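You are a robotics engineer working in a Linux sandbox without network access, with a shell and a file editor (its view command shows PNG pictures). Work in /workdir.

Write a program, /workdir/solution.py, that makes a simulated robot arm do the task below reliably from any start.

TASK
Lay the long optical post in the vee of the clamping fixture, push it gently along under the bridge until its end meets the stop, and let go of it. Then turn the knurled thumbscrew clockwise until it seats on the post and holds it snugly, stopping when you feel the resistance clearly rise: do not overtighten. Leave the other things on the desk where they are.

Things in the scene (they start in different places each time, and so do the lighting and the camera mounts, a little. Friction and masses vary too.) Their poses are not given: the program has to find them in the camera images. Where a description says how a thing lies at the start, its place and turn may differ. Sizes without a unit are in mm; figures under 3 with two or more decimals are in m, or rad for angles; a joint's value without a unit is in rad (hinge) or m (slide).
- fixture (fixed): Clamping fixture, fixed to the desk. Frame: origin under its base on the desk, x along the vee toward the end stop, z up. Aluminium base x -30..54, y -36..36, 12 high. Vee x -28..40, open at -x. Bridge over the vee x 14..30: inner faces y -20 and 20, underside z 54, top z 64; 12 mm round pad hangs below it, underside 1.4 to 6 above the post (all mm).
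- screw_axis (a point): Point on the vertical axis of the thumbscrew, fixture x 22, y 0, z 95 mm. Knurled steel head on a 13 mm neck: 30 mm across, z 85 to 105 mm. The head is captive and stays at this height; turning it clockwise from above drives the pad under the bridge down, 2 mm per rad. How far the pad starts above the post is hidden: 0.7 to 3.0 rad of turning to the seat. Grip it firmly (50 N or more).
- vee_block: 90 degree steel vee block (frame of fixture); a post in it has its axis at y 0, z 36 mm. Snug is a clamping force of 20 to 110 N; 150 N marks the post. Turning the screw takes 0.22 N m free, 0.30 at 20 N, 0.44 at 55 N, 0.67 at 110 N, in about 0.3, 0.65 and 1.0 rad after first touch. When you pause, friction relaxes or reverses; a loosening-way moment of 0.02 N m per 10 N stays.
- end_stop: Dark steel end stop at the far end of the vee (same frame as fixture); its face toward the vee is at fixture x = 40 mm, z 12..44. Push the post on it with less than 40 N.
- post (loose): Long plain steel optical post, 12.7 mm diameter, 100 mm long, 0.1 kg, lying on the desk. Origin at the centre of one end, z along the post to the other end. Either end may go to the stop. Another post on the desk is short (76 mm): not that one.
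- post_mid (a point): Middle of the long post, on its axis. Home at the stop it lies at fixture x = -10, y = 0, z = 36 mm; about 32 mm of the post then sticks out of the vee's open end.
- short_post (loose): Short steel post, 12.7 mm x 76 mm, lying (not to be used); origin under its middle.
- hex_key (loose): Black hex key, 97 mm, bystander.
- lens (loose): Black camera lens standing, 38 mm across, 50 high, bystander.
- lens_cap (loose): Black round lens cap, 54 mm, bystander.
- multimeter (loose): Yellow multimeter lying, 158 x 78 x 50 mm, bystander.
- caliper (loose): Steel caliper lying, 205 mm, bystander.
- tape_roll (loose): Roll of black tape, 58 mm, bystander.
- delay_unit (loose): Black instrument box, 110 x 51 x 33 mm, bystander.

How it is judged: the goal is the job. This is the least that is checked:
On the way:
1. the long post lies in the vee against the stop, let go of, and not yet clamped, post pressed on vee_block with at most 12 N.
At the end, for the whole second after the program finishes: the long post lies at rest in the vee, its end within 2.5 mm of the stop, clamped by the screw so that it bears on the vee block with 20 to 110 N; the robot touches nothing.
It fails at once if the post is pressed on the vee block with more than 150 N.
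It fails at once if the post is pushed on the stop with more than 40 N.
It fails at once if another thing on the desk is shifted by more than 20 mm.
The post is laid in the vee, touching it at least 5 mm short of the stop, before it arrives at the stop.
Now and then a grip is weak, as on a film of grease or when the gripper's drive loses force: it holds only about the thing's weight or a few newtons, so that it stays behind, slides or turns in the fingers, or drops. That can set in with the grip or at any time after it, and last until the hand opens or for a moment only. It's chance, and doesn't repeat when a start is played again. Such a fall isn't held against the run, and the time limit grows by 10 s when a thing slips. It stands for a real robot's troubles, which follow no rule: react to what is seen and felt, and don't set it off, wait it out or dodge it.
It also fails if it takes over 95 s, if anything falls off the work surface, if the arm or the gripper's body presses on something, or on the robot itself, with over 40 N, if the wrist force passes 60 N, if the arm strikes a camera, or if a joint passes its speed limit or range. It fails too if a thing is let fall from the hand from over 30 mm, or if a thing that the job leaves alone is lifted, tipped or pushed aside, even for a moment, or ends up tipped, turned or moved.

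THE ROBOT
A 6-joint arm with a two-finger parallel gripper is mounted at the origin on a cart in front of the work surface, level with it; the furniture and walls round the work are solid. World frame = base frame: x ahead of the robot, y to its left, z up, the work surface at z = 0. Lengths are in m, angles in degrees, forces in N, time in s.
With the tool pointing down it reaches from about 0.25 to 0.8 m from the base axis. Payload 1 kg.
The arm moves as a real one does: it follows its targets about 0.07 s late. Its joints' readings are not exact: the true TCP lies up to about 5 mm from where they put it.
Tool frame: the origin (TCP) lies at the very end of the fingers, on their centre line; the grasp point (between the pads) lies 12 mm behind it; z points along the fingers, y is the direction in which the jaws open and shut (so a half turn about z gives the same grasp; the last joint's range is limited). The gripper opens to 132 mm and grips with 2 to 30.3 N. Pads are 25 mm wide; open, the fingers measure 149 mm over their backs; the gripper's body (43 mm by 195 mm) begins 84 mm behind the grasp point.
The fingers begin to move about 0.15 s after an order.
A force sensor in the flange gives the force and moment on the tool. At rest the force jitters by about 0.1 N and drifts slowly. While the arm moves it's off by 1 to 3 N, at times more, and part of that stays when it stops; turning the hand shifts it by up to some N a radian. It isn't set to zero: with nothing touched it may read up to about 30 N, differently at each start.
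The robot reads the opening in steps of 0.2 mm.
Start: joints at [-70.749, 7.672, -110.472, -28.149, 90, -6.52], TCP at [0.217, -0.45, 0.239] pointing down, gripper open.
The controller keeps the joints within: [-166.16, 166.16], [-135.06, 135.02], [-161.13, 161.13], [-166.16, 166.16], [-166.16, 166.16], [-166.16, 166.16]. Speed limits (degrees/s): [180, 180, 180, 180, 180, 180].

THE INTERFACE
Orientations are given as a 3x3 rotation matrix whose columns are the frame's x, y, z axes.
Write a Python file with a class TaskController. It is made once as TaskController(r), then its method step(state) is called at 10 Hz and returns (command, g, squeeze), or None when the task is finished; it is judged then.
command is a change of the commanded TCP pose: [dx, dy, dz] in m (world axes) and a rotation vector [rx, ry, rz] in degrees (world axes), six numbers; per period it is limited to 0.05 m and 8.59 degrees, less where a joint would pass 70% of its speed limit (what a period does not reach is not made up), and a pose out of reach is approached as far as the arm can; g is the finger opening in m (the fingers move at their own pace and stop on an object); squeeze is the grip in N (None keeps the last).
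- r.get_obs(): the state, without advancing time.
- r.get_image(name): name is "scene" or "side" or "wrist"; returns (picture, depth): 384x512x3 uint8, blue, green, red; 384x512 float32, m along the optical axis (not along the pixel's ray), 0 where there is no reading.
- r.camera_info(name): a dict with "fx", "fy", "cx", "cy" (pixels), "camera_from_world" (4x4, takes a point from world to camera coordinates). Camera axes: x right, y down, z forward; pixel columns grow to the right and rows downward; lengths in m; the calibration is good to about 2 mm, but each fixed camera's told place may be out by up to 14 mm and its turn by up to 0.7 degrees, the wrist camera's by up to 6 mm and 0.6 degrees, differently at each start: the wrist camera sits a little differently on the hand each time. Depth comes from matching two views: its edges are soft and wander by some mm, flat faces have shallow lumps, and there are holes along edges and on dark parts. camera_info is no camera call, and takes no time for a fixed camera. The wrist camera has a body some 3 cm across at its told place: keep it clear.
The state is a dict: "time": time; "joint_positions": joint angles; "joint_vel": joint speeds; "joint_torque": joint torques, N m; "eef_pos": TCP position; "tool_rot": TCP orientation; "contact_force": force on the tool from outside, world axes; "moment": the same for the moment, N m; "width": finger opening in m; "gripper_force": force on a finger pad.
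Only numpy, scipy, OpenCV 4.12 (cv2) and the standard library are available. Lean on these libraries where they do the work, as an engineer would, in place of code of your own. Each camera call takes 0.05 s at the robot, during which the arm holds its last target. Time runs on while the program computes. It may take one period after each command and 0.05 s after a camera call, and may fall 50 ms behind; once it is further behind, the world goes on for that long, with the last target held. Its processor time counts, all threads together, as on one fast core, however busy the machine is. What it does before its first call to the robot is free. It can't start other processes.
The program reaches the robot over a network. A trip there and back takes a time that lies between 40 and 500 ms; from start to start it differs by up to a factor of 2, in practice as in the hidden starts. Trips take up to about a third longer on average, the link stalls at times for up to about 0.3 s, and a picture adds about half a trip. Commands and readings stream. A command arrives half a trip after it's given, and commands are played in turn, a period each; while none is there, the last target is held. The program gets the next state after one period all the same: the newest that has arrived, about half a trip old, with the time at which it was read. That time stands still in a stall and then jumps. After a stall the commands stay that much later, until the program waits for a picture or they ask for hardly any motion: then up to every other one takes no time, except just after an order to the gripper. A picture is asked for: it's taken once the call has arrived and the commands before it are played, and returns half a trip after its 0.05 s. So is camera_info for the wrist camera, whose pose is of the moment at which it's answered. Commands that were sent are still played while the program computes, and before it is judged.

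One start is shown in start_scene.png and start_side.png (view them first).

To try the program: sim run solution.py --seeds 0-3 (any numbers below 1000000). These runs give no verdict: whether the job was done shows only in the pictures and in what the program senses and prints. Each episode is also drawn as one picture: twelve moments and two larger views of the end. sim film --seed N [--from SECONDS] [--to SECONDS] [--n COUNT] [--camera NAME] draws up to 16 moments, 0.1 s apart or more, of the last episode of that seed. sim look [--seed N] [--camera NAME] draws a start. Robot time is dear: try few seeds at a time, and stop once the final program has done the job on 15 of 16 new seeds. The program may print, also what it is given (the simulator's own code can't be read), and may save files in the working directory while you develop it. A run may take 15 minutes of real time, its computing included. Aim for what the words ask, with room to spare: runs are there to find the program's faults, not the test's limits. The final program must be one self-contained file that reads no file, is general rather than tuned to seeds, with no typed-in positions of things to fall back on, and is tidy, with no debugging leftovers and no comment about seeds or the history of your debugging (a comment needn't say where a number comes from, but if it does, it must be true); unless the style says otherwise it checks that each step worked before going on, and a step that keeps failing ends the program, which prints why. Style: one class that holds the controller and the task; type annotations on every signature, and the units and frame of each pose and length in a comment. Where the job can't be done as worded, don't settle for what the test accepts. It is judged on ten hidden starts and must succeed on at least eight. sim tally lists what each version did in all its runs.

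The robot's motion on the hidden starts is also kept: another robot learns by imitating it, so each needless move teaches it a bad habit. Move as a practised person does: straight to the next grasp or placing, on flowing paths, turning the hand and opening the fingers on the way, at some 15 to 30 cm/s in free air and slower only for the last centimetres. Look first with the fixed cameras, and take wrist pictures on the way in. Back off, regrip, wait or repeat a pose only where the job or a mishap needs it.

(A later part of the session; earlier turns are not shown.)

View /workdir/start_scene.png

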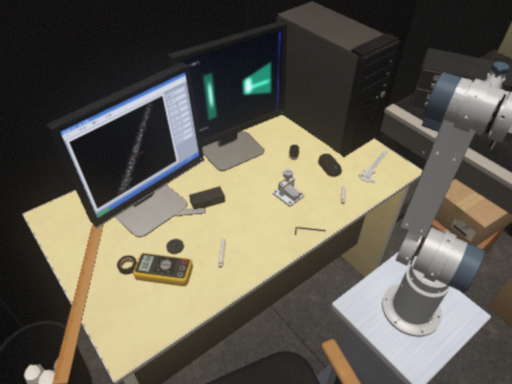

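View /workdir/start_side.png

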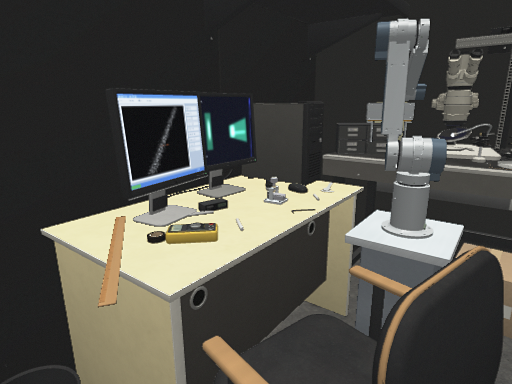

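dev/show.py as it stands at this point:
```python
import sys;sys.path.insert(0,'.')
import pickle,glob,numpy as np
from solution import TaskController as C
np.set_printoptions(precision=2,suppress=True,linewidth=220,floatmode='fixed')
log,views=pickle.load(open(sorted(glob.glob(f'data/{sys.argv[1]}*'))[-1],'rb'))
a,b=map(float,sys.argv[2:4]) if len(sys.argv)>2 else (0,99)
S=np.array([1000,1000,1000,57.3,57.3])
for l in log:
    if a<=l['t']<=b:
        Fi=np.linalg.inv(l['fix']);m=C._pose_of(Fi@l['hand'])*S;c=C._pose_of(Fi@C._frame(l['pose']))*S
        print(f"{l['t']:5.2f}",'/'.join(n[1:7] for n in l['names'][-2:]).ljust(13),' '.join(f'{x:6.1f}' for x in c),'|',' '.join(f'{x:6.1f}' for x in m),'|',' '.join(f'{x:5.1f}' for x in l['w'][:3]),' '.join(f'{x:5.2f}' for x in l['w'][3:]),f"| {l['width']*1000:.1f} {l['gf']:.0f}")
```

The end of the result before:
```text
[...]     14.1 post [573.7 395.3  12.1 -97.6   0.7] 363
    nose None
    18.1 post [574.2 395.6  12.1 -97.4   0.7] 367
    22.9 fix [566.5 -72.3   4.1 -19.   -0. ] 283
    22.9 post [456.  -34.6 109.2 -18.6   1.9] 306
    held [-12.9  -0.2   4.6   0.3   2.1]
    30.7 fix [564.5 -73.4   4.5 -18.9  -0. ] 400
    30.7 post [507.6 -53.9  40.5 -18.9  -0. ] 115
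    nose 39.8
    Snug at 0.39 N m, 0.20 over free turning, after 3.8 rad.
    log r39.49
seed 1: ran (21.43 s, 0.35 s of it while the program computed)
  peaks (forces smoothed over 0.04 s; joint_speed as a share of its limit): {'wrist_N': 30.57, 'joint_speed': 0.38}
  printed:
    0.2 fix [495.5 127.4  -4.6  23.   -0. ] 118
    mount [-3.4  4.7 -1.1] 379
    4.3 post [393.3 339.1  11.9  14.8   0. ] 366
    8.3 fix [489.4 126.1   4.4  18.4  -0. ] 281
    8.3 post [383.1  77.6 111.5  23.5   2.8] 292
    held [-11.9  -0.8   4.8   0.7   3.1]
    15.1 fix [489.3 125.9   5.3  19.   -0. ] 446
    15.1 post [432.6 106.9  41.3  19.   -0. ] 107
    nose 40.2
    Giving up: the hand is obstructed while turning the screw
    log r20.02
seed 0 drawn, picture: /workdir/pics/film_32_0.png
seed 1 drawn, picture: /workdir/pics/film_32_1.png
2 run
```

```bash
cd /workdir; python3 dev/show.py r20.02 4 21; python3 dev/show.py r39.49 23 40
```

```text
 4.04 approa/look_f   -3.8  234.4   75.0   -8.0   -0.0 |   -4.1  233.7   82.7   -8.1   -0.2 |  -3.4   0.9   0.1  0.00  0.01 -0.01 | 30.0 0
 4.14 grip_p/glide     6.6  233.4   65.2   -8.1    0.0 |    4.3  233.4   67.8   -8.1   -0.2 |  -0.0   0.0   0.0  0.00  0.00  0.00 | 30.0 0
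 4.50 grip_p/glide     8.4  232.8   57.5   -8.1    0.0 |    4.3  233.4   67.6   -8.1   -0.2 |   0.2   0.0   0.7  0.00 -0.00  0.01 | 30.0 0
 4.60 grip_p/glide     8.9  232.7   47.5   -8.1    0.0 |    3.9  233.3   65.4   -8.0   -0.0 |   0.2  -0.4   0.7 -0.01  0.01  0.01 | 30.0 0
 4.70 grip_p/glide     9.0  232.7   38.5   -8.1    0.0 |    6.3  233.8   60.2   -7.9   -0.1 |   0.0  -0.6   0.2 -0.00 -0.01  0.00 | 30.0 0
 4.80 grip_p/glide     9.0  232.7   30.5   -8.1    0.0 |    7.5  234.0   50.5   -7.9   -0.1 |   0.5   0.1   0.5 -0.00 -0.01  0.01 | 30.0 0
 4.90 grip_p/glide     9.1  232.6   23.6   -8.1    0.0 |    7.7  233.8   40.4   -7.9    0.0 |  -0.1   0.1   0.2  0.00 -0.01  0.01 | 30.0 0
 4.99 grip_p/glide     9.1  232.6   17.6   -8.1    0.0 |    8.1  233.2   33.0   -8.0   -0.0 |  -0.3  -0.5   0.4 -0.01 -0.01  0.00 | 30.0 0
 5.10 grip_p/glide     9.1  232.6   12.8   -8.1    0.0 |    8.4  232.6   25.5   -8.0   -0.1 |   0.4   0.4  -0.1 -0.00 -0.01  0.00 | 30.0 0
 5.21 grip_p/glide     9.1  232.6    8.9   -8.1    0.0 |    8.3  232.2   18.9   -8.1   -0.0 |   0.4  -0.1   0.2 -0.01 -0.01  0.01 | 30.0 0
 5.30 grip_p/glide     9.1  232.6    6.0   -8.1    0.0 |    8.5  232.1   14.4   -8.1   -0.1 |  -0.1  -0.4   0.2 -0.00 -0.01  0.00 | 30.0 0
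 5.40 grip_p/glide     9.1  232.6    4.2   -8.1    0.0 |    8.9  232.1   10.5   -8.1   -0.1 |  -0.1  -0.5   0.2 -0.01 -0.01 -0.00 | 30.0 0
 5.50 grip_p/glide     9.1  232.6    3.4   -8.1    0.0 |    8.9  232.0    7.5   -8.1   -0.1 |  -0.1  -0.5   0.1 -0.01 -0.00  0.00 | 30.0 0
 5.60 grip_p/await_    9.1  232.6    3.4   -8.1    0.0 |    9.0  232.0    5.5   -8.1   -0.1 |  -0.2   0.2   0.0 -0.01 -0.00  0.01 | 30.0 0
 5.70 grip_p/await_    9.1  232.6    3.4   -8.1    0.0 |    9.0  232.0    4.5   -8.1   -0.1 |  -0.1  -0.1   0.0 -0.01 -0.00  0.00 | 30.0 0
 5.80 grip_p/await_    9.1  232.6    3.4   -8.1    0.0 |    9.0  232.0    4.3   -8.1   -0.1 |  -0.1  -0.1   0.4 -0.01 -0.01  0.00 | 30.0 0
 5.90 grip_p/await_    9.1  232.6    3.4   -8.1    0.0 |    9.1  232.0    4.4   -8.1   -0.1 |  -0.1  -0.1   0.4 -0.00  0.00  0.00 | 16.9 0
 6.00 grip_p/await_    9.1  232.6    3.4   -8.1    0.0 |    9.1  232.0    4.4   -8.1   -0.1 |  -0.9  -0.5   1.0 -0.07  0.05 -0.01 | 11.2 30
 6.10 travel/glide     9.1  232.6    8.5   -8.1    0.0 |    9.1  232.0    4.4   -8.1   -0.1 |   0.0   0.0   0.0 -0.00  0.00  0.00 | 11.2 30
 6.20 travel/glide     9.1  232.6   18.7   -8.1    0.0 |    9.1  232.0    4.4   -8.1   -0.1 |   0.2   0.0  -0.1 -0.00  0.01  0.01 | 11.2 30
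 6.30 travel/glide     9.0  232.4   34.4   -8.1    0.0 |    8.2  231.8    5.2   -8.1    0.1 |   0.5   0.2  -3.7  0.06  0.01  0.01 | 11.2 30
 6.40 travel/glide     8.5  231.4   55.6   -8.1    0.0 |    8.7  231.9   14.3   -8.1    0.1 |   0.8   0.8  -2.9  0.07 -0.01  0.01 | 11.2 30
 6.50 travel/glide     6.6  227.6   80.8   -7.9    0.0 |    9.8  232.1   30.2   -8.1   -0.1 |   0.9  -0.2  -3.4  0.08 -0.01  0.01 | 11.2 30
 6.60 travel/glide     1.8  217.8  104.2   -7.6    0.0 |    9.5  231.2   50.2   -8.0   -0.1 |   0.8   0.6  -3.8  0.09 -0.00  0.01 | 11.2 30
 6.70 travel/glide    -6.5  200.6  121.5   -7.0    0.0 |    8.5  228.3   74.8   -7.9   -0.2 |  -1.0  -0.6  -2.6  0.11  0.01  0.01 | 11.2 30
 6.80 travel/glide   -16.8  179.4  132.2   -6.3    0.0 |    6.0  220.6  100.5   -7.5   -0.4 |   0.6   1.8  -3.7  0.14 -0.01  0.01 | 11.2 30
 6.89 travel/glide   -27.8  156.8  138.5   -5.5    0.0 |   -0.1  207.1  119.2   -7.0   -0.6 |   0.6   0.2  -2.5  0.11 -0.01  0.02 | 11.2 30
 7.00 travel/glide   -39.0  133.7  142.2   -4.7    0.0 |  -10.8  185.2  133.1   -6.3   -0.6 |   0.4   0.6  -2.2  0.09 -0.00  0.01 | 11.2 30
 7.10 travel/glide   -50.3  110.5  144.2   -3.9    0.0 |  -22.0  162.5  140.2   -5.5   -0.5 |   0.2   1.1  -2.0  0.07  0.01  0.02 | 11.2 30
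 7.20 travel/glide   -61.6   87.2  144.8   -3.0    0.0 |  -33.4  139.1  144.2   -4.8   -0.5 |  -0.0   1.0  -2.8  0.07  0.01  0.01 | 11.2 30
 7.30 travel/glide   -73.0   63.9  144.1   -2.2    0.0 |  -45.1  115.7  146.3   -4.0   -0.4 |   0.2  -0.3  -3.1  0.07  0.00  0.02 | 11.2 30
 7.39 travel/glide   -83.8   41.7  141.9   -1.5    0.0 |  -56.0   94.2  146.8   -3.2   -0.2 |  -0.1   0.1  -2.7  0.07  0.01  0.02 | 11.2 30
 7.50 travel/glide   -92.8   23.0  137.6   -0.8    0.0 |  -68.2   68.9  146.5   -2.3   -0.2 |   0.5   0.2  -1.5  0.06  0.01  0.03 | 11.2 30
 7.61 travel/glide   -99.7    8.8  130.3   -0.3    0.0 |  -80.0   44.4  144.5   -1.5   -0.3 |   0.1   0.5  -2.9  0.04  0.02  0.02 | 11.2 30
 7.70 travel/glide  -103.2    1.6  119.3   -0.1    0.0 |  -88.7   26.3  141.2   -1.0   -0.3 |   0.0  -0.3  -1.9  0.03  0.02  0.01 | 11.2 30
 7.80 travel/glide  -103.9    0.1  109.3   -0.0    0.0 |  -95.6   10.5  136.6   -0.5   -0.6 |  -0.5  -0.0  -0.8  0.01  0.03  0.02 | 11.2 30
 7.89 travel/glide  -104.0    0.0  102.9   -0.0    0.0 |  -99.1    1.4  128.9   -0.3   -0.8 |   0.4  -0.1  -2.1  0.01  0.01  0.01 | 11.2 30
 8.00 travel/glide  -104.0    0.0  100.0   -0.0   -0.0 | -101.5   -2.0  116.7   -0.2   -0.6 |   0.3   0.6  -1.9  0.04  0.01  0.01 | 11.2 30
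 8.11 bring_/look_f -104.0    0.0  100.0   -0.0   -0.0 | -102.1   -2.1  108.0   -0.1   -0.4 |   0.6   0.4  -2.3  0.06 -0.02  0.01 | 11.2 30
 8.20 lay_in/glide  -103.1   -8.4   97.3    4.1   -0.2 | -104.3  -10.8  102.3    4.5   -0.3 |   0.0   0.0   0.0  0.00  0.00  0.00 | 11.2 30
 8.49 lay_in/glide   -98.1   -6.1   90.1    2.9   -0.8 | -104.3  -10.6  102.1    4.5   -0.3 |   0.0  -0.1  -0.1  0.01  0.02 -0.00 | 11.2 30
 8.60 lay_in/glide   -92.6   -3.7   81.1    1.6   -1.4 | -102.3  -10.6   99.6    3.9   -0.6 |  -0.5   0.5  -0.0 -0.02  0.03  0.00 | 11.2 30
 8.69 lay_in/glide   -88.5   -1.9   72.6    0.7   -1.8 |  -99.0   -8.9   93.2    3.0   -0.9 |  -0.5  -0.2  -0.5 -0.00  0.02 -0.00 | 11.2 30
 8.79 lay_in/glide   -85.7   -0.6   64.6    0.0   -2.1 |  -95.2   -6.4   84.1    1.8   -1.3 |   0.3  -0.2  -0.1 -0.01 -0.00 -0.00 | 11.2 30
 8.89 lay_in/glide   -84.1    0.1   57.4   -0.4   -2.3 |  -92.1   -4.0   74.2    0.8   -1.6 |  -0.4  -0.7  -0.5  0.00  0.01 -0.00 | 11.2 30
 8.99 lay_in/glide   -83.3    0.4   51.1   -0.5   -2.4 |  -89.7   -2.4   65.5    0.1   -1.8 |   0.0  -0.2  -0.5  0.00  0.02  0.00 | 11.2 30
 9.09 lay_in/glide   -83.0    0.6   45.8   -0.6   -2.4 |  -87.7   -1.5   58.2   -0.4   -2.0 |  -0.1  -0.5  -0.4 -0.00  0.01 -0.01 | 11.2 30
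 9.19 lay_in/glide   -82.9    0.6   41.7   -0.6   -2.4 |  -86.5   -1.0   51.8   -0.6   -2.1 |   0.1  -0.3   0.3 -0.00  0.02  0.00 | 11.2 30
 9.29 lay_in/glide   -82.9    0.6   38.7   -0.6   -2.4 |  -85.0   -0.7   47.0   -0.7   -2.3 |   0.1   0.7  -0.1 -0.00  0.02  0.01 | 11.2 30
 9.39 lay_in/glide   -82.9    0.6   36.8   -0.6   -2.4 |  -84.0   -0.4   43.1   -0.7   -2.4 |  -0.3  -0.2  -0.5 -0.00  0.02 -0.00 | 11.2 30
 9.49 lay_in/glide   -82.9    0.6   35.9   -0.6   -2.4 |  -83.5   -0.2   40.0   -0.7   -2.5 |   0.0  -0.2  -0.4 -0.01  0.03  0.00 | 11.2 30
 9.60 bring_/lay_in  -82.9    0.6   35.3   -0.6   -2.4 |  -83.3   -0.0   37.8   -0.7   -2.5 |   0.0   0.0   0.0  0.00  0.00  0.00 | 11.2 30
 9.69 bring_/lay_in  -82.9    0.6   34.7   -0.6   -2.4 |  -83.1   -0.0   37.0   -0.6   -2.5 |   0.2  -0.1   0.0 -0.01  0.01 -0.00 | 11.2 30
 9.80 bring_/lay_in  -82.9    0.6   34.1   -0.6   -2.4 |  -82.9   -0.0   36.6   -0.6   -2.6 |  -0.6  -0.2   0.4 -0.01  0.01 -0.00 | 11.2 30
 9.89 bring_/lay_in  -82.9    0.6   33.5   -0.6   -2.4 |  -82.8    0.0   36.1   -0.6   -2.6 |  -0.2  -0.3  -0.0 -0.00  0.02 -0.00 | 11.2 30
 9.99 bring_/lay_in  -82.9    0.6   32.9   -0.6   -2.4 |  -82.8    0.0   35.4   -0.6   -2.6 |  -0.8  -0.2  -0.4 -0.00  0.02 -0.01 | 11.2 30
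10.08 bring_/lay_in  -82.9    0.6   32.3   -0.6   -2.4 |  -82.9    0.0   34.8   -0.6   -2.6 |  -0.0  -0.4   0.1 -0.00  0.01 -0.01 | 11.2 30
10.19 bring_/lay_in  -82.9    0.6   31.7   -0.6   -2.4 |  -82.9    0.0   34.1   -0.6   -2.6 |   0.0  -0.1  -0.1 -0.01  0.01 -0.00 | 11.2 30
10.29 bring_/lay_in  -82.9    0.6   31.1   -0.6   -2.4 |  -82.9    0.0   33.5   -0.6   -2.6 |   0.2  -0.6  -0.2 -0.01  0.02 -0.01 | 11.2 30
10.40 bring_/lay_in  -82.9    0.6   30.5   -0.6   -2.4 |  -82.9    0.0   32.8   -0.6   -2.6 |   0.0  -0.2  -0.2 -0.00  0.02 -0.01 | 11.2 30
10.49 bring_/lay_in  -82.9    0.6   29.9   -0.6   -2.4 |  -82.9    0.0   32.3   -0.6   -2.6 |  -0.2  -0.3  -0.1 -0.01  0.01 -0.00 | 11.2 30
10.59 bring_/lay_in  -82.9    0.6   29.3   -0.6   -2.4 |  -82.9    0.0   31.7   -0.6   -2.6 |  -0.1  -0.2  -0.2 -0.00  0.01  0.00 | 11.2 30
10.69 bring_/lay_in  -82.9    0.6   28.7   -0.6   -2.4 |  -82.8    0.0   31.1   -0.6   -2.6 |  -0.3  -0.3   0.3  0.02  0.01 -0.00 | 11.2 30
10.79 bring_/lay_in  -82.9    0.6   28.1   -0.6   -2.4 |  -82.7   -0.0   30.6   -0.6   -2.6 |  -0.5  -0.2   1.6  0.02  0.02  0.00 | 11.2 30
10.88 bring_/lay_in  -82.9    0.6   27.5   -0.6   -2.4 |  -82.6   -0.0   30.2   -0.6   -2.6 |  -0.5  -0.3   2.4  0.04  0.04  0.01 | 11.2 30
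10.99 bring_/push_h  -79.5    0.6   29.4   -0.6   -2.4 |  -82.5   -0.0   29.6   -0.6   -2.6 |  -1.0  -0.2   3.2  0.06  0.07  0.01 | 11.2 30
11.09 bring_/push_h  -76.5    0.6   29.4   -0.6   -2.4 |  -82.5   -0.0   29.0   -0.6   -2.6 |  -1.8  -0.0   4.4  0.06  0.07  0.01 | 11.2 30
11.19 bring_/push_h  -73.5    0.6   29.4   -0.6   -2.4 |  -80.7    0.0   29.3   -0.7   -2.6 |  -2.1  -0.2   4.3 -0.04  0.11 -0.02 | 11.2 30
11.29 bring_/push_h  -70.5    0.6   29.4   -0.6   -2.4 |  -77.1   -0.0   30.2   -0.6   -2.6 |  -1.2  -0.4   2.0  0.02  0.07 -0.00 | 11.2 30
11.39 bring_/push_h  -67.5    0.6   29.4   -0.6   -2.4 |  -73.9   -0.0   31.0   -0.6   -2.7 |  -0.5  -0.7   0.6 -0.05  0.04 -0.02 | 11.2 30
11.48 bring_/push_h  -64.5    0.6   29.4   -0.6   -2.4 |  -71.3   -0.0   31.0   -0.6   -2.7 |  -1.2  -0.9   1.7 -0.08  0.07 -0.03 | 11.2 30
11.59 bring_/push_h  -61.5    0.6   29.4   -0.6   -2.4 |  -68.0   -0.0   30.9   -0.7   -2.7 |  -2.1  -0.8   2.9 -0.11  0.12 -0.03 | 11.2 30
11.69 bring_/push_h  -58.5    0.6   29.4   -0.6   -2.4 |  -65.0   -0.1   30.9   -0.7   -2.7 |  -2.5  -1.1   3.7 -0.15  0.17 -0.04 | 11.2 30
11.79 bring_/push_h  -55.9    0.6   29.4   -0.6   -2.4 |  -62.0   -0.1   30.9   -0.7   -2.7 |  -2.7  -1.3   5.2 -0.20  0.23 -0.04 | 11.2 30
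11.89 bring_/push_h  -54.1    0.6   29.4   -0.6   -2.4 |  -59.0   -0.1   30.9   -0.7   -2.7 |  -2.9  -1.2   7.0 -0.19  0.31 -0.04 | 11.2 30
11.99 bring_/push_h  -52.9    0.6   29.4   -0.6   -2.4 |  -56.1   -0.2   31.1   -0.7   -2.7 |  -3.2  -2.0   7.9 -0.19  0.37 -0.04 | 11.2 30
12.09 bring_/push_h  -52.0    0.6   29.4   -0.6   -2.4 |  -53.8   -0.2   31.2   -0.7   -2.7 |  -3.5  -1.5   8.6 -0.20  0.42 -0.04 | 11.2 31
12.19 bring_/push_h  -51.2    0.6   29.4   -0.6   -2.4 |  -52.3   -0.2   31.3   -0.7   -2.8 |  -4.1  -1.0   9.5 -0.20  0.49 -0.03 | 11.2 31
12.29 bring_/push_h  -50.4    0.6   29.4   -0.6   -2.4 |  -51.3   -0.2   31.3   -0.7   -2.8 |  -4.2  -1.2  10.2 -0.19  0.54 -0.03 | 11.2 31
12.39 bring_/push_h  -49.6    0.6   29.4   -0.6   -2.4 |  -50.5   -0.2   31.4   -0.7   -2.8 |  -4.6  -1.5  10.4 -0.19  0.60 -0.03 | 11.2 31
12.49 bring_/push_h  -48.8    0.6   29.4   -0.6   -2.4 |  -49.6   -0.3   31.4   -0.7   -2.8 |  -4.9  -1.1  11.3 -0.20  0.61 -0.03 | 11.2 31
12.59 bring_/push_h  -48.0    0.6   29.4   -0.6   -2.4 |  -48.8   -0.3   31.5   -0.7   -2.8 |  -4.6  -0.6  11.3 -0.20  0.61 -0.03 | 11.2 31
12.69 bring_/push_h  -47.5    0.6   29.4   -0.6   -2.4 |  -48.0   -0.3   31.6   -0.7   -2.8 |  -5.2  -0.7  12.2 -0.20  0.65 -0.03 | 11.2 31
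12.79 let_go/await_  -47.5    0.6   29.4   -0.6   -2.4 |  -47.1   -0.3   31.6   -0.7   -2.8 |  -5.4  -0.9  12.0 -0.20  0.67 -0.03 | 11.2 31
12.88 let_go/await_  -47.5    0.6   29.4   -0.6   -2.4 |  -46.8   -0.3   31.6   -0.7   -2.8 |  -8.3  -0.8  15.8 -0.13  1.29 -0.03 | 11.2 31
12.99 let_go/await_  -47.5    0.6   29.4   -0.6   -2.4 |  -46.7   -0.3   31.6   -0.7   -2.8 |  -8.1  -0.8  15.6 -0.17  1.26 -0.02 | 11.2 31
13.09 let_go/glide   -47.5    0.6   34.1   -0.6   -2.4 |  -47.5    0.0   30.4   -0.6   -2.5 |   0.0   0.0   0.0  0.00  0.00  0.00 | 22.6 0
13.19 let_go/glide   -47.5    0.6   44.4   -0.6   -2.4 |  -47.7    0.2   30.0   -0.6   -2.5 |  -0.5  -0.6   0.3 -0.01 -0.00 -0.01 | 43.8 0
13.29 let_go/glide   -47.3    0.6   60.6   -0.5   -2.4 |  -49.1    0.5   30.1   -0.6   -2.1 |   0.2  -0.3  -0.3 -0.02  0.00 -0.01 | 49.3 0
13.39 let_go/glide   -46.5    0.6   82.6    0.4   -2.4 |  -49.3    0.5   38.1   -0.6   -2.0 |  -0.1  -0.1  -0.6 -0.02 -0.02 -0.01 | 50.0 0
13.49 let_go/glide   -42.5    0.6  108.3    4.7   -2.2 |  -49.4    0.5   52.4   -0.6   -2.0 |  -1.0  -0.7  -0.2 -0.02 -0.00 -0.01 | 50.0 0
13.59 let_go/glide   -35.8    0.5  121.1   11.8   -2.0 |  -48.9    0.4   72.3    0.1   -1.9 |  -0.9  -1.4  -0.6 -0.02  0.01 -0.01 | 50.0 0
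13.69 let_go/glide   -29.1    0.5  126.5   18.8   -1.8 |  -45.8    0.2   97.0    3.4   -1.9 |  -0.6  -1.1  -0.7 -0.01  0.05 -0.01 | 50.0 0
13.79 let_go/glide   -22.5    0.4  129.2   25.9   -1.5 |  -37.8   -0.2  118.0    9.5   -2.3 |  -0.2  -0.7   1.0 -0.01  0.00  0.00 | 50.0 0
13.89 let_go/glide   -15.8    0.3  130.4   33.0   -1.3 |  -31.0   -0.3  126.1   16.4   -2.1 |  -1.2  -0.7  -0.4 -0.01 -0.00  0.00 | 50.0 0
13.99 let_go/glide    -9.2    0.3  130.8   40.1   -1.1 |  -24.5   -0.3  130.8   23.5   -1.9 |  -0.5  -0.3   0.5 -0.01  0.00  0.00 | 50.0 0
14.10 let_go/glide    -2.5    0.2  130.5   47.2   -0.9 |  -17.3   -0.4  132.9   31.2   -1.6 |  -1.1   1.1   0.6 -0.00  0.00  0.01 | 50.0 0
14.19 let_go/glide     3.9    0.2  129.7   54.0   -0.6 |  -11.3   -0.3  133.3   37.6   -1.4 |  -0.8   0.0   1.8 -0.00 -0.00  0.02 | 50.0 0
14.29 let_go/glide     9.4    0.1  128.7   59.8   -0.4 |   -4.6   -0.0  133.1   44.7   -1.2 |  -0.5   1.8   1.1 -0.00 -0.01  0.03 | 50.0 0
14.39 let_go/glide    13.9    0.1  127.4   64.5   -0.3 |    1.9   -0.0  132.5   51.6   -1.0 |  -1.1   1.8   0.9 -0.00 -0.01  0.03 | 50.0 0
14.49 let_go/glide    17.4    0.0  126.2   68.3   -0.2 |    7.7   -0.1  131.5   57.7   -0.8 |  -0.1   2.3   0.3 -0.01 -0.03  0.05 | 50.0 0
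14.59 let_go/glide    19.9    0.0  124.8   71.0   -0.1 |   12.5   -0.1  130.3   62.8   -0.6 |  -0.2   2.3   0.1 -0.01 -0.03  0.05 | 50.0 0
14.69 let_go/glide    21.5    0.0  123.4   72.6   -0.0 |   16.4   -0.1  129.0   66.8   -0.5 |  -0.9   2.3   0.3 -0.01 -0.03  0.04 | 50.0 0
14.79 let_go/glide    22.0    0.0  122.0   73.2   -0.0 |   19.2   -0.1  127.7   69.9   -0.4 |  -0.9   2.2   0.5 -0.00 -0.02  0.05 | 50.0 0
14.89 let_go/look_f   22.0    0.0  122.0   73.2   -0.0 |   20.9   -0.1  126.1   71.9   -0.3 |  -0.5   2.6   0.4 -0.00 -0.03  0.05 | 50.0 0
15.00 tighte/glide    22.1   -0.1  118.3   72.6   -0.0 |   21.7   -0.4  122.1   72.5   -0.2 |   0.0   0.0   0.0  0.00  0.00  0.00 | 50.0 0
15.22 tighte/glide    22.1   -0.1  111.4   72.6   -0.0 |   21.9   -0.5  122.2   72.6   -0.2 |   0.2   0.0  -0.2  0.01  0.01  0.00 | 50.0 0
15.32 tighte/glide    22.1   -0.1  104.8   72.6   -0.0 |   22.9   -0.7  121.1   72.6   -0.2 |   0.2  -0.1  -0.4  0.02  0.01  0.00 | 50.0 0
< truncated lines 109-210 >
...-45.7    0.1   61.6   -0.2   -1.4 |  -45.3   -0.2   31.4   -0.3   -1.4 |  -0.2   0.1   0.6 -0.01 -0.01 -0.01 | 48.3 0
28.42 let_go/glide   -44.9    0.1   83.5    0.9   -1.4 |  -45.3   -0.2   31.4   -0.3   -1.4 |  -0.2   0.1   0.6 -0.01 -0.01 -0.01 | 48.3 0
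28.42 let_go/glide   -41.0    0.1  108.2    5.9   -1.3 |  -45.3   -0.2   31.4   -0.3   -1.4 |  -0.2   0.1   0.6 -0.01 -0.01 -0.01 | 48.3 0
28.74 let_go/glide   -35.6    0.1  119.7   12.9   -1.2 |  -46.4   -0.6   37.6   -0.3   -1.1 |  -0.4   0.2  -0.4  0.00 -0.01 -0.00 | 50.0 0
28.85 let_go/glide   -30.2    0.1  125.1   20.0   -1.1 |  -46.8   -0.7   52.6   -0.3   -1.1 |   0.8  -0.3  -0.6 -0.00 -0.03 -0.00 | 50.0 0
28.95 let_go/glide   -24.8    0.1  128.1   27.1   -1.0 |  -47.4   -0.7   71.3    0.5   -1.0 |   0.1   0.8  -0.5 -0.01 -0.01 -0.01 | 50.0 0
29.04 let_go/glide   -19.4    0.1  129.7   34.1   -0.8 |  -45.2   -0.5   93.1    3.7   -1.0 |   0.5   0.2  -0.7 -0.03 -0.00 -0.01 | 50.0 0
29.16 let_go/glide   -14.0    0.1  130.6   41.2   -0.7 |  -37.5    0.7  117.0   10.9   -1.5 |   1.9  -0.6   1.4 -0.01 -0.03 -0.00 | 50.0 0
29.25 let_go/glide    -8.6    0.1  130.8   48.2   -0.6 |  -32.7    0.8  123.8   17.3   -1.3 |   0.1  -0.4  -0.0 -0.03 -0.04 -0.00 | 50.0 0
29.34 let_go/glide    -3.2    0.0  130.6   55.3   -0.5 |  -28.1    0.6  128.1   23.7   -1.2 |   0.4   0.2   0.5 -0.02 -0.01  0.00 | 50.0 0
29.44 let_go/glide     2.2    0.0  130.0   62.3   -0.4 |  -22.3    0.7  131.9   30.8   -1.2 |   0.5  -0.5   0.6 -0.04 -0.03  0.00 | 50.0 0
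29.55 let_go/glide     7.4    0.0  129.2   69.1   -0.3 |  -16.6    0.7  133.2   38.4   -1.1 |   0.6  -0.1  -0.5 -0.03 -0.02 -0.00 | 50.0 0
29.66 let_go/glide    11.8    0.0  128.1   74.9   -0.2 |  -10.8    0.7  133.5   46.1   -0.9 |   0.7  -1.2  -0.2 -0.05 -0.03 -0.01 | 50.0 0
29.75 let_go/glide    15.4    0.0  127.0   79.6   -0.1 |   -5.9    0.7  133.5   52.5   -0.8 |   0.9  -0.3   0.5 -0.05 -0.03  0.00 | 50.0 0
29.85 let_go/glide    18.2    0.0  125.8   83.3   -0.1 |   -0.5    0.8  133.0   59.6   -0.7 |   1.3  -1.3  -0.5 -0.06 -0.03 -0.00 | 50.0 0
29.95 let_go/glide    20.3    0.0  124.6   86.0   -0.0 |    4.8    1.0  132.3   66.4   -0.6 |   0.9  -1.4  -0.4 -0.06 -0.04  0.01 | 50.0 0
30.05 let_go/glide    21.6    0.0  123.3   87.7   -0.0 |    9.6    1.2  131.3   72.6   -0.5 |   0.5  -2.0  -0.1 -0.08 -0.02 -0.00 | 50.0 0
30.15 let_go/glide    22.0    0.0  122.0   88.2   -0.0 |   13.6    1.2  130.2   77.7   -0.4 |  -0.2  -1.6   0.6 -0.09 -0.03  0.01 | 50.0 0
30.15 let_go/look_f   22.0    0.0  122.0   88.2   -0.0 |   13.6    1.2  130.2   77.7   -0.4 |  -0.2  -1.6   0.6 -0.09 -0.03  0.01 | 50.0 0
30.36 tighte/glide    23.4    1.5  118.7   88.1   -0.0 |   23.0    1.8  122.7   88.1   -0.1 |   0.0   0.0   0.0  0.00  0.00  0.00 | 50.0 0
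30.88 tighte/glide    23.1    1.2  111.7   88.1   -0.0 |   23.7    1.4  122.8   88.1   -0.1 |  -0.2   0.0   0.4  0.01 -0.00  0.00 | 50.0 0
30.99 tighte/glide    22.8    0.9  105.0   88.1   -0.0 |   24.7    1.3  121.6   88.1   -0.2 |  -0.2   0.0   0.5  0.02  0.01  0.00 | 50.0 0
31.09 tighte/glide    22.6    0.6   99.4   88.1   -0.0 |   26.4    1.2  117.4   88.1   -0.2 |  -0.3  -0.4   0.3  0.00  0.00 -0.00 | 50.0 0
31.19 tighte/glide    22.4    0.4   94.7   88.1   -0.0 |   24.9    0.6  108.8   88.1   -0.2 |  -0.2  -0.3  -0.3  0.01  0.00 -0.01 | 50.0 0
31.30 tighte/glide    22.2    0.2   91.0   88.1   -0.0 |   23.4    0.2  101.1   88.1   -0.1 |   0.2  -0.1  -0.2  0.00  0.00  0.01 | 50.0 0
31.39 tighte/glide    22.1    0.1   88.4   88.1   -0.0 |   23.1   -0.0   96.6   88.1   -0.1 |  -0.2   0.0   0.1  0.00 -0.01 -0.01 | 50.0 0
31.49 tighte/glide    22.0    0.0   86.7   88.1   -0.0 |   22.9   -0.2   92.9   88.1   -0.1 |  -0.4  -0.0   0.3  0.01  0.01 -0.00 | 50.0 0
31.59 tighte/glide    22.0    0.0   86.0   88.1   -0.0 |   22.7   -0.3   90.0   88.1   -0.1 |  -0.3  -0.1   0.0  0.01  0.01 -0.00 | 50.0 0
31.68 tighte/await_   22.0    0.0   86.0   88.1   -0.0 |   22.5   -0.4   88.2   88.1   -0.1 |   0.0   0.0   0.0  0.00  0.00  0.00 | 50.0 0
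31.79 tighte/await_   22.0    0.0   86.0   88.1   -0.0 |   22.4   -0.5   87.1   88.1   -0.1 |  -0.1   0.1  -0.1  0.01 -0.00 -0.00 | 50.0 0
31.82 tighte/await_   22.0    0.0   86.0   88.1   -0.0 |   22.4   -0.5   87.0   88.1   -0.1 |  -0.0  -0.2   0.2  0.01 -0.00  0.00 | 50.0 0
31.82 tighte/await_   22.0    0.0   86.0   88.1   -0.0 |   22.4   -0.5   87.0   88.1   -0.1 |  -0.0  -0.2   0.2  0.01 -0.00  0.00 | 50.0 0
32.09 tighte/await_   22.0    0.0   86.0   88.1   -0.0 |   22.5   -0.5   87.0   88.1   -0.1 |  -0.1  -1.2  -1.4 -0.19 -0.00 -0.00 | 29.5 30
32.19 tighte/turn_s   22.0    0.0   86.0   86.4   -0.0 |   22.5   -0.5   87.0   88.1   -0.1 |  -0.1  -0.8  -1.0 -0.18 -0.01  0.00 | 29.5 30
32.29 tighte/turn_s   22.0    0.0   86.0   82.9   -0.0 |   22.5   -0.5   87.0   88.1   -0.1 |  -0.1  -1.1  -1.1 -0.18 -0.01  0.00 | 29.5 30
32.39 tighte/turn_s   22.0    0.0   86.0   78.1   -0.0 |   22.5   -0.5   87.0   87.9   -0.1 |   0.0  -1.0  -1.0 -0.19 -0.00  0.20 | 29.5 30
32.49 tighte/turn_s   22.0    0.0   86.0   73.2   -0.0 |   22.5   -0.5   87.0   86.1   -0.1 |   0.4  -0.5  -1.0 -0.12  0.01  0.22 | 29.5 30
32.59 tighte/turn_s   22.0    0.0   86.0   68.3   -0.0 |   22.5   -0.5   87.0   82.7   -0.1 |  -0.7  -0.7  -0.2 -0.14  0.00  0.22 | 29.5 30
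32.69 tighte/turn_s   22.0    0.0   86.0   63.4   -0.0 |   22.5   -0.5   87.0   78.1   -0.1 |   0.3   0.5   1.2  0.02 -0.02  0.22 | 29.5 30
32.79 tighte/turn_s   22.0    0.0   86.0   58.6   -0.0 |   22.4   -0.5   87.0   73.3   -0.2 |  -0.6   1.0   2.0  0.15  0.03  0.22 | 29.5 30
32.89 tighte/turn_s   22.0    0.0   86.0   53.7   -0.0 |   22.4   -0.4   87.0   68.4   -0.2 |  -0.2   1.0   2.1  0.28  0.05  0.21 | 29.5 30
32.99 tighte/turn_s   22.0    0.0   86.0   48.8   -0.0 |   22.4   -0.4   87.0   63.5   -0.2 |  -0.3   2.0   2.7  0.40  0.08  0.22 | 29.5 30
33.08 tighte/turn_s   22.0    0.0   86.0   44.0   -0.0 |   22.4   -0.4   87.0   59.1   -0.2 |   0.1   2.7   3.6  0.49  0.13  0.21 | 29.5 30
33.19 tighte/turn_s   22.0    0.0   86.0   39.1   -0.0 |   22.4   -0.4   87.0   53.8   -0.2 |   0.2   2.9   4.3  0.59  0.19  0.21 | 29.5 30
33.29 tighte/turn_s   22.0    0.0   86.0   34.2   -0.0 |   22.4   -0.4   87.0   48.9   -0.2 |  -0.2   4.3   4.6  0.68  0.25  0.21 | 29.5 30
33.39 tighte/turn_s   22.0    0.0   86.0   29.4   -0.0 |   22.4   -0.4   87.0   44.0   -0.2 |  -1.5   4.9   5.3  0.76  0.33  0.21 | 29.5 30
33.49 tighte/turn_s   22.0    0.0   86.0   24.5   -0.0 |   22.4   -0.4   87.0   39.2   -0.2 |  -1.3   5.1   5.1  0.80  0.38  0.21 | 29.5 30
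33.59 tighte/turn_s   22.0    0.0   86.0   19.6   -0.0 |   22.4   -0.4   87.0   34.3   -0.2 |  -1.3   4.7   5.4  0.84  0.44  0.21 | 29.5 30
33.69 tighte/turn_s   22.0    0.0   86.0   14.7   -0.0 |   22.4   -0.4   86.9   29.4   -0.2 |  -1.9   5.5   5.5  0.88  0.51  0.22 | 29.5 30
33.79 tighte/turn_s   22.0    0.0   86.0    9.9   -0.0 |   22.4   -0.3   87.0   24.5   -0.2 |  -1.8   4.7   6.2  0.90  0.57  0.21 | 29.5 30
33.89 tighte/turn_s   22.0    0.0   86.0    5.0   -0.0 |   22.4   -0.3   86.9   19.7   -0.2 |  -2.5   4.8   6.3  0.90  0.63  0.21 | 29.5 30
33.98 tighte/turn_s   22.0    0.0   86.0    0.1   -0.0 |   22.4   -0.3   86.9   15.2   -0.2 |  -2.8   5.5   5.8  0.91  0.67  0.21 | 29.5 30
34.09 tighte/turn_s   22.0    0.0   86.0   -4.7   -0.0 |   22.4   -0.3   87.0    9.9   -0.1 |  -2.9   5.8   5.9  0.91  0.72  0.22 | 29.5 30
34.20 tighte/turn_s   22.0    0.0   86.0   -9.6   -0.0 |   22.4   -0.3   86.9    4.6   -0.1 |  -3.4   5.7   4.8  0.90  0.78  0.21 | 29.5 30
34.29 tighte/turn_s   22.0    0.0   86.0  -14.5   -0.0 |   22.4   -0.3   87.0    0.2   -0.1 |  -3.8   5.9   5.1  0.90  0.80  0.22 | 29.5 30
34.39 tighte/turn_s   22.0    0.0   86.0  -19.4   -0.0 |   22.4   -0.3   87.0   -4.7   -0.1 |  -4.3   5.4   4.7  0.88  0.83  0.22 | 29.5 30
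34.39 tighte/turn_s   22.0    0.0   86.0  -24.2   -0.0 |   22.4   -0.3   87.0   -4.7   -0.1 |  -4.3   5.4   4.7  0.88  0.83  0.22 | 29.5 30
34.59 tighte/turn_s   22.0    0.0   86.0  -29.1   -0.0 |   22.4   -0.3   87.0  -13.6   -0.1 |  -4.4   5.9   4.5  0.86  0.87  0.21 | 29.5 30
34.69 tighte/turn_s   22.0    0.0   86.0  -34.0   -0.0 |   22.4   -0.2   87.0  -16.7   -0.1 |  -4.6   5.8   5.0  0.85  0.89  0.23 | 29.5 30
34.79 tighte/turn_s   22.0    0.0   86.0  -38.8   -0.0 |   22.4   -0.2   87.0  -21.4   -0.0 |  -4.7   6.7   4.3  0.83  0.88  0.22 | 29.5 30
34.89 tighte/turn_s   22.0    0.0   86.0  -43.7   -0.0 |   22.4   -0.2   87.0  -26.2   -0.0 |  -5.6   6.7   4.0  0.83  0.92  0.22 | 29.5 30
34.99 tighte/turn_s   22.0    0.0   86.0  -48.6   -0.0 |   22.4   -0.2   87.0  -31.1   -0.0 |  -5.1   6.1   3.0  0.82  0.94  0.23 | 29.5 30
35.10 tighte/turn_s   22.0    0.0   86.0  -53.4   -0.0 |   22.4   -0.2   87.0  -36.4    0.0 |  -4.7   6.7   3.6  0.82  0.94  0.23 | 29.5 30
35.19 tighte/turn_s   22.0    0.0   86.0  -58.3   -0.0 |   22.4   -0.2   87.0  -40.9    0.0 |  -5.3   6.2   3.3  0.80  0.97  0.23 | 29.5 30
35.29 tighte/turn_s   22.0    0.0   86.0  -63.2   -0.0 |   22.4   -0.2   87.0  -45.7    0.1 |  -6.1   5.5   3.2  0.80  0.98  0.23 | 29.5 30
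35.39 tighte/turn_s   22.0    0.0   86.0  -68.1   -0.0 |   22.4   -0.2   87.0  -50.6    0.1 |  -5.8   6.4   2.3  0.80  1.00  0.23 | 29.5 30
35.49 tighte/turn_s   22.0    0.0   86.0  -72.9   -0.0 |   22.4   -0.2   87.0  -55.5    0.1 |  -5.7   6.2   2.1  0.80  1.03  0.24 | 29.5 30
35.59 tighte/turn_s   22.0    0.0   86.0  -77.5   -0.0 |   22.4   -0.2   87.0  -60.3    0.1 |  -5.9   6.3   1.9  0.79  1.05  0.24 | 29.5 30
35.69 tighte/turn_s   22.0    0.0   86.0  -82.2   -0.0 |   22.5   -0.2   87.0  -65.2    0.1 |  -6.9   6.6   1.6  0.79  1.09  0.24 | 29.5 30
35.78 tighte/turn_s   22.0    0.0   86.0  -86.8   -0.0 |   22.5   -0.2   87.0  -69.7    0.1 |  -7.1   6.3   1.2  0.73  1.11  0.24 | 29.5 30
35.89 tighte/turn_s   22.0    0.0   86.0  -90.8   -0.0 |   22.5   -0.2   87.0  -74.8    0.2 |  -7.4   5.5   2.4  0.61  1.17  0.26 | 29.5 30
35.99 tighte/turn_s   22.0    0.0   86.0  -94.0   -0.0 |   22.5   -0.2   87.0  -79.5    0.2 |  -7.5   4.8   3.0  0.47  1.20  0.28 | 29.5 30
36.10 tighte/turn_s   22.0    0.0   86.0  -96.5   -0.0 |   22.5   -0.2   87.1  -84.5    0.2 |  -7.9   3.9   3.7  0.31  1.23  0.29 | 29.5 30
36.19 tighte/turn_s   22.0    0.0   86.0  -98.4   -0.0 |   22.5   -0.2   87.1  -88.4    0.2 |  -8.1   2.9   4.0  0.18  1.21  0.30 | 29.5 30
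36.29 tighte/turn_s   22.0    0.0   86.0 -100.1   -0.0 |   22.5   -0.2   87.1  -92.1    0.2 |  -8.1   2.3   4.2  0.03  1.21  0.32 | 29.5 30
36.39 tighte/turn_s   22.0    0.0   86.0 -101.8   -0.0 |   22.5   -0.2   87.1  -95.0    0.2 |  -7.9   1.9   4.9 -0.06  1.18  0.32 | 29.5 30
36.49 tighte/turn_s   22.0    0.0   86.0 -103.5   -0.0 |   22.6   -0.2   87.1  -97.2    0.2 |  -7.9   1.5   5.2 -0.14  1.18  0.33 | 29.5 30
36.60 tighte/turn_s   22.0    0.0   86.0 -105.2   -0.0 |   22.6   -0.2   87.1  -99.2    0.2 |  -8.4   1.2   5.8 -0.19  1.16  0.34 | 29.5 30
36.70 tighte/turn_s   22.0    0.0   86.0 -107.0   -0.0 |   22.6   -0.2   87.1 -100.9    0.2 |  -7.9   0.8   6.4 -0.26  1.13  0.34 | 29.5 30
36.78 tighte/turn_s   22.0    0.0   86.0 -108.7   -0.0 |   22.6   -0.2   87.1 -102.3    0.2 |  -7.8   0.6   6.4 -0.30  1.10  0.34 | 29.5 30
36.89 tighte/turn_s   22.0    0.0   86.0 -110.4   -0.0 |   22.6   -0.2   87.1 -104.2    0.2 |  -7.9   0.6   6.8 -0.35  1.09  0.33 | 29.5 30
37.00 tighte/turn_s   22.0    0.0   86.0 -112.1   -0.0 |   22.6   -0.2   87.2 -106.1    0.2 |  -7.9   0.4   7.2 -0.43  1.05  0.35 | 29.5 30
37.09 tighte/turn_s   22.0    0.0   86.0 -113.8   -0.0 |   22.6   -0.2   87.2 -107.6    0.2 |  -7.5   0.0   7.5 -0.47  1.01  0.36 | 29.5 30
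37.19 tighte/turn_s   22.0    0.0   86.0 -115.6   -0.0 |   22.6   -0.2   87.2 -109.3    0.2 |  -7.2   0.1   7.8 -0.51  0.99  0.37 | 29.5 30
37.29 tighte/turn_s   22.0    0.0   86.0 -117.3   -0.0 |   22.6   -0.2   87.2 -111.1    0.2 |  -7.2  -0.6   7.9 -0.55  0.98  0.37 | 29.5 30
37.39 tighte/turn_s   22.0    0.0   86.0 -119.0   -0.0 |   22.6   -0.2   87.2 -112.8    0.2 |  -6.8  -0.6   8.1 -0.60  0.95  0.37 | 29.5 30
37.49 tighte/turn_s   22.0    0.0   86.0 -120.7   -0.0 |   22.6   -0.2   87.2 -114.5    0.2 |  -6.5  -0.9   8.3 -0.65  0.91  0.37 | 29.5 30
37.60 tighte/turn_s   22.0    0.0   86.0 -122.4   -0.0 |   22.6   -0.2   87.2 -116.4    0.2 |  -6.7  -1.6   8.2 -0.71  0.87  0.36 | 29.5 30
37.69 tighte/turn_s   22.0    0.0   86.0 -124.2   -0.0 |   22.6   -0.2   87.2 -117.9    0.2 |  -6.3  -1.8   9.2 -0.76  0.83  0.34 | 29.5 30
37.80 tighte/turn_s   22.0    0.0   86.0 -125.9   -0.0 |   22.6   -0.2   87.2 -119.8    0.2 |  -6.5  -2.3   9.5 -0.80  0.78  0.41 | 29.5 30
37.89 tighte/turn_s   22.0    0.0   86.0 -127.6   -0.0 |   22.6   -0.2   87.2 -121.4    0.2 |  -6.1  -2.0  10.2 -0.82  0.72  0.38 | 29.5 30
37.99 tighte/turn_s   22.0    0.0   86.0 -129.3   -0.0 |   22.6   -0.2   87.2 -123.1    0.2 |  -6.2  -2.5   9.8 -0.88  0.68  0.35 | 29.5 30
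38.09 tighte/turn_s   22.0    0.0   86.0 -131.0   -0.0 |   22.6   -0.2   87.2 -124.8    0.2 |  -6.0  -2.1  10.6 -0.83  0.67  0.41 | 29.5 30
38.19 tighte/turn_s   22.0    0.0   86.0 -132.8   -0.0 |   22.7   -0.2   87.3 -126.5    0.2 |  -5.6  -1.9  11.0 -0.85  0.62  0.37 | 29.5 30
38.29 tighte/turn_s   22.0    0.0   86.0 -134.5   -0.0 |   22.7   -0.2   87.3 -128.2    0.3 |  -5.9  -2.9  10.9 -0.89  0.58  0.44 | 29.5 30
38.40 tighte/await_   22.0    0.0   86.0 -134.5   -0.0 |   22.7   -0.2   87.3 -130.1    0.2 |  -4.6  -2.8  11.2 -0.96  0.47  0.39 | 29.5 30
38.48 tighte/await_   22.0    0.0   86.0 -134.5   -0.0 |   22.7   -0.2   87.3 -131.5    0.2 |  -4.9  -3.5  11.0 -0.98  0.42  0.43 | 29.5 30
38.59 tighte/await_   22.0    0.0   86.0 -134.5   -0.0 |   22.7   -0.2   87.3 -133.4    0.2 |  -4.3  -3.1  11.2 -1.01  0.35  0.37 | 29.5 30
38.70 tighte/await_   22.0    0.0   86.0 -134.5   -0.0 |   22.7   -0.2   87.3 -134.3    0.2 |  -4.7  -3.5  10.8 -1.02  0.39  0.37 | 29.5 30
38.79 tighte/glide    22.0    0.0   88.9 -134.5   -0.0 |   21.8   -1.4   86.3 -134.5   -0.1 |   0.0   0.0   0.0 -0.00  0.00  0.00 | 36.2 0
38.81 tighte/glide    22.0    0.0   96.6 -134.5   -0.0 |   21.7   -1.5   86.2 -134.5   -0.1 |   0.9   0.6  -0.1  0.08 -0.06 -0.00 | 39.3 0
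38.99 tighte/glide    22.0    0.0  108.8 -134.5   -0.0 |   21.4   -1.5   86.0 -134.5   -0.2 |   0.5  -0.0  -0.3  0.05 -0.04 -0.00 | 49.7 0
39.09 tighte/glide    22.0    0.0  120.4 -134.5   -0.0 |   20.8   -1.5   85.6 -134.5   -0.4 |   0.4  -0.3  -0.2  0.04 -0.04 -0.00 | 50.0 0
39.19 tighte/glide    22.0    0.0  128.8 -134.5   -0.0 |   20.1   -1.6   87.8 -134.5   -0.6 |   0.8  -0.2  -1.8  0.05 -0.05  0.00 | 50.0 0
39.29 tighte/glide    22.0    0.0  134.0 -134.5   -0.0 |   20.8   -1.5   98.7 -134.5   -0.5 |   0.8   0.3  -1.3  0.06 -0.05  0.00 | 50.0 0
39.40 tighte/glide    22.0    0.0  136.0 -134.5   -0.0 |   22.4   -1.4  114.7 -134.5   -0.2 |   1.0   1.0   0.0  0.07 -0.04  0.00 | 50.0 0
39.49                 22.0    0.0  136.0 -134.5   -0.0 |   22.8   -1.4  125.1 -134.5   -0.1 |   1.0  -0.0  -0.6  0.04 -0.05 -0.00 | 50.0 0
```

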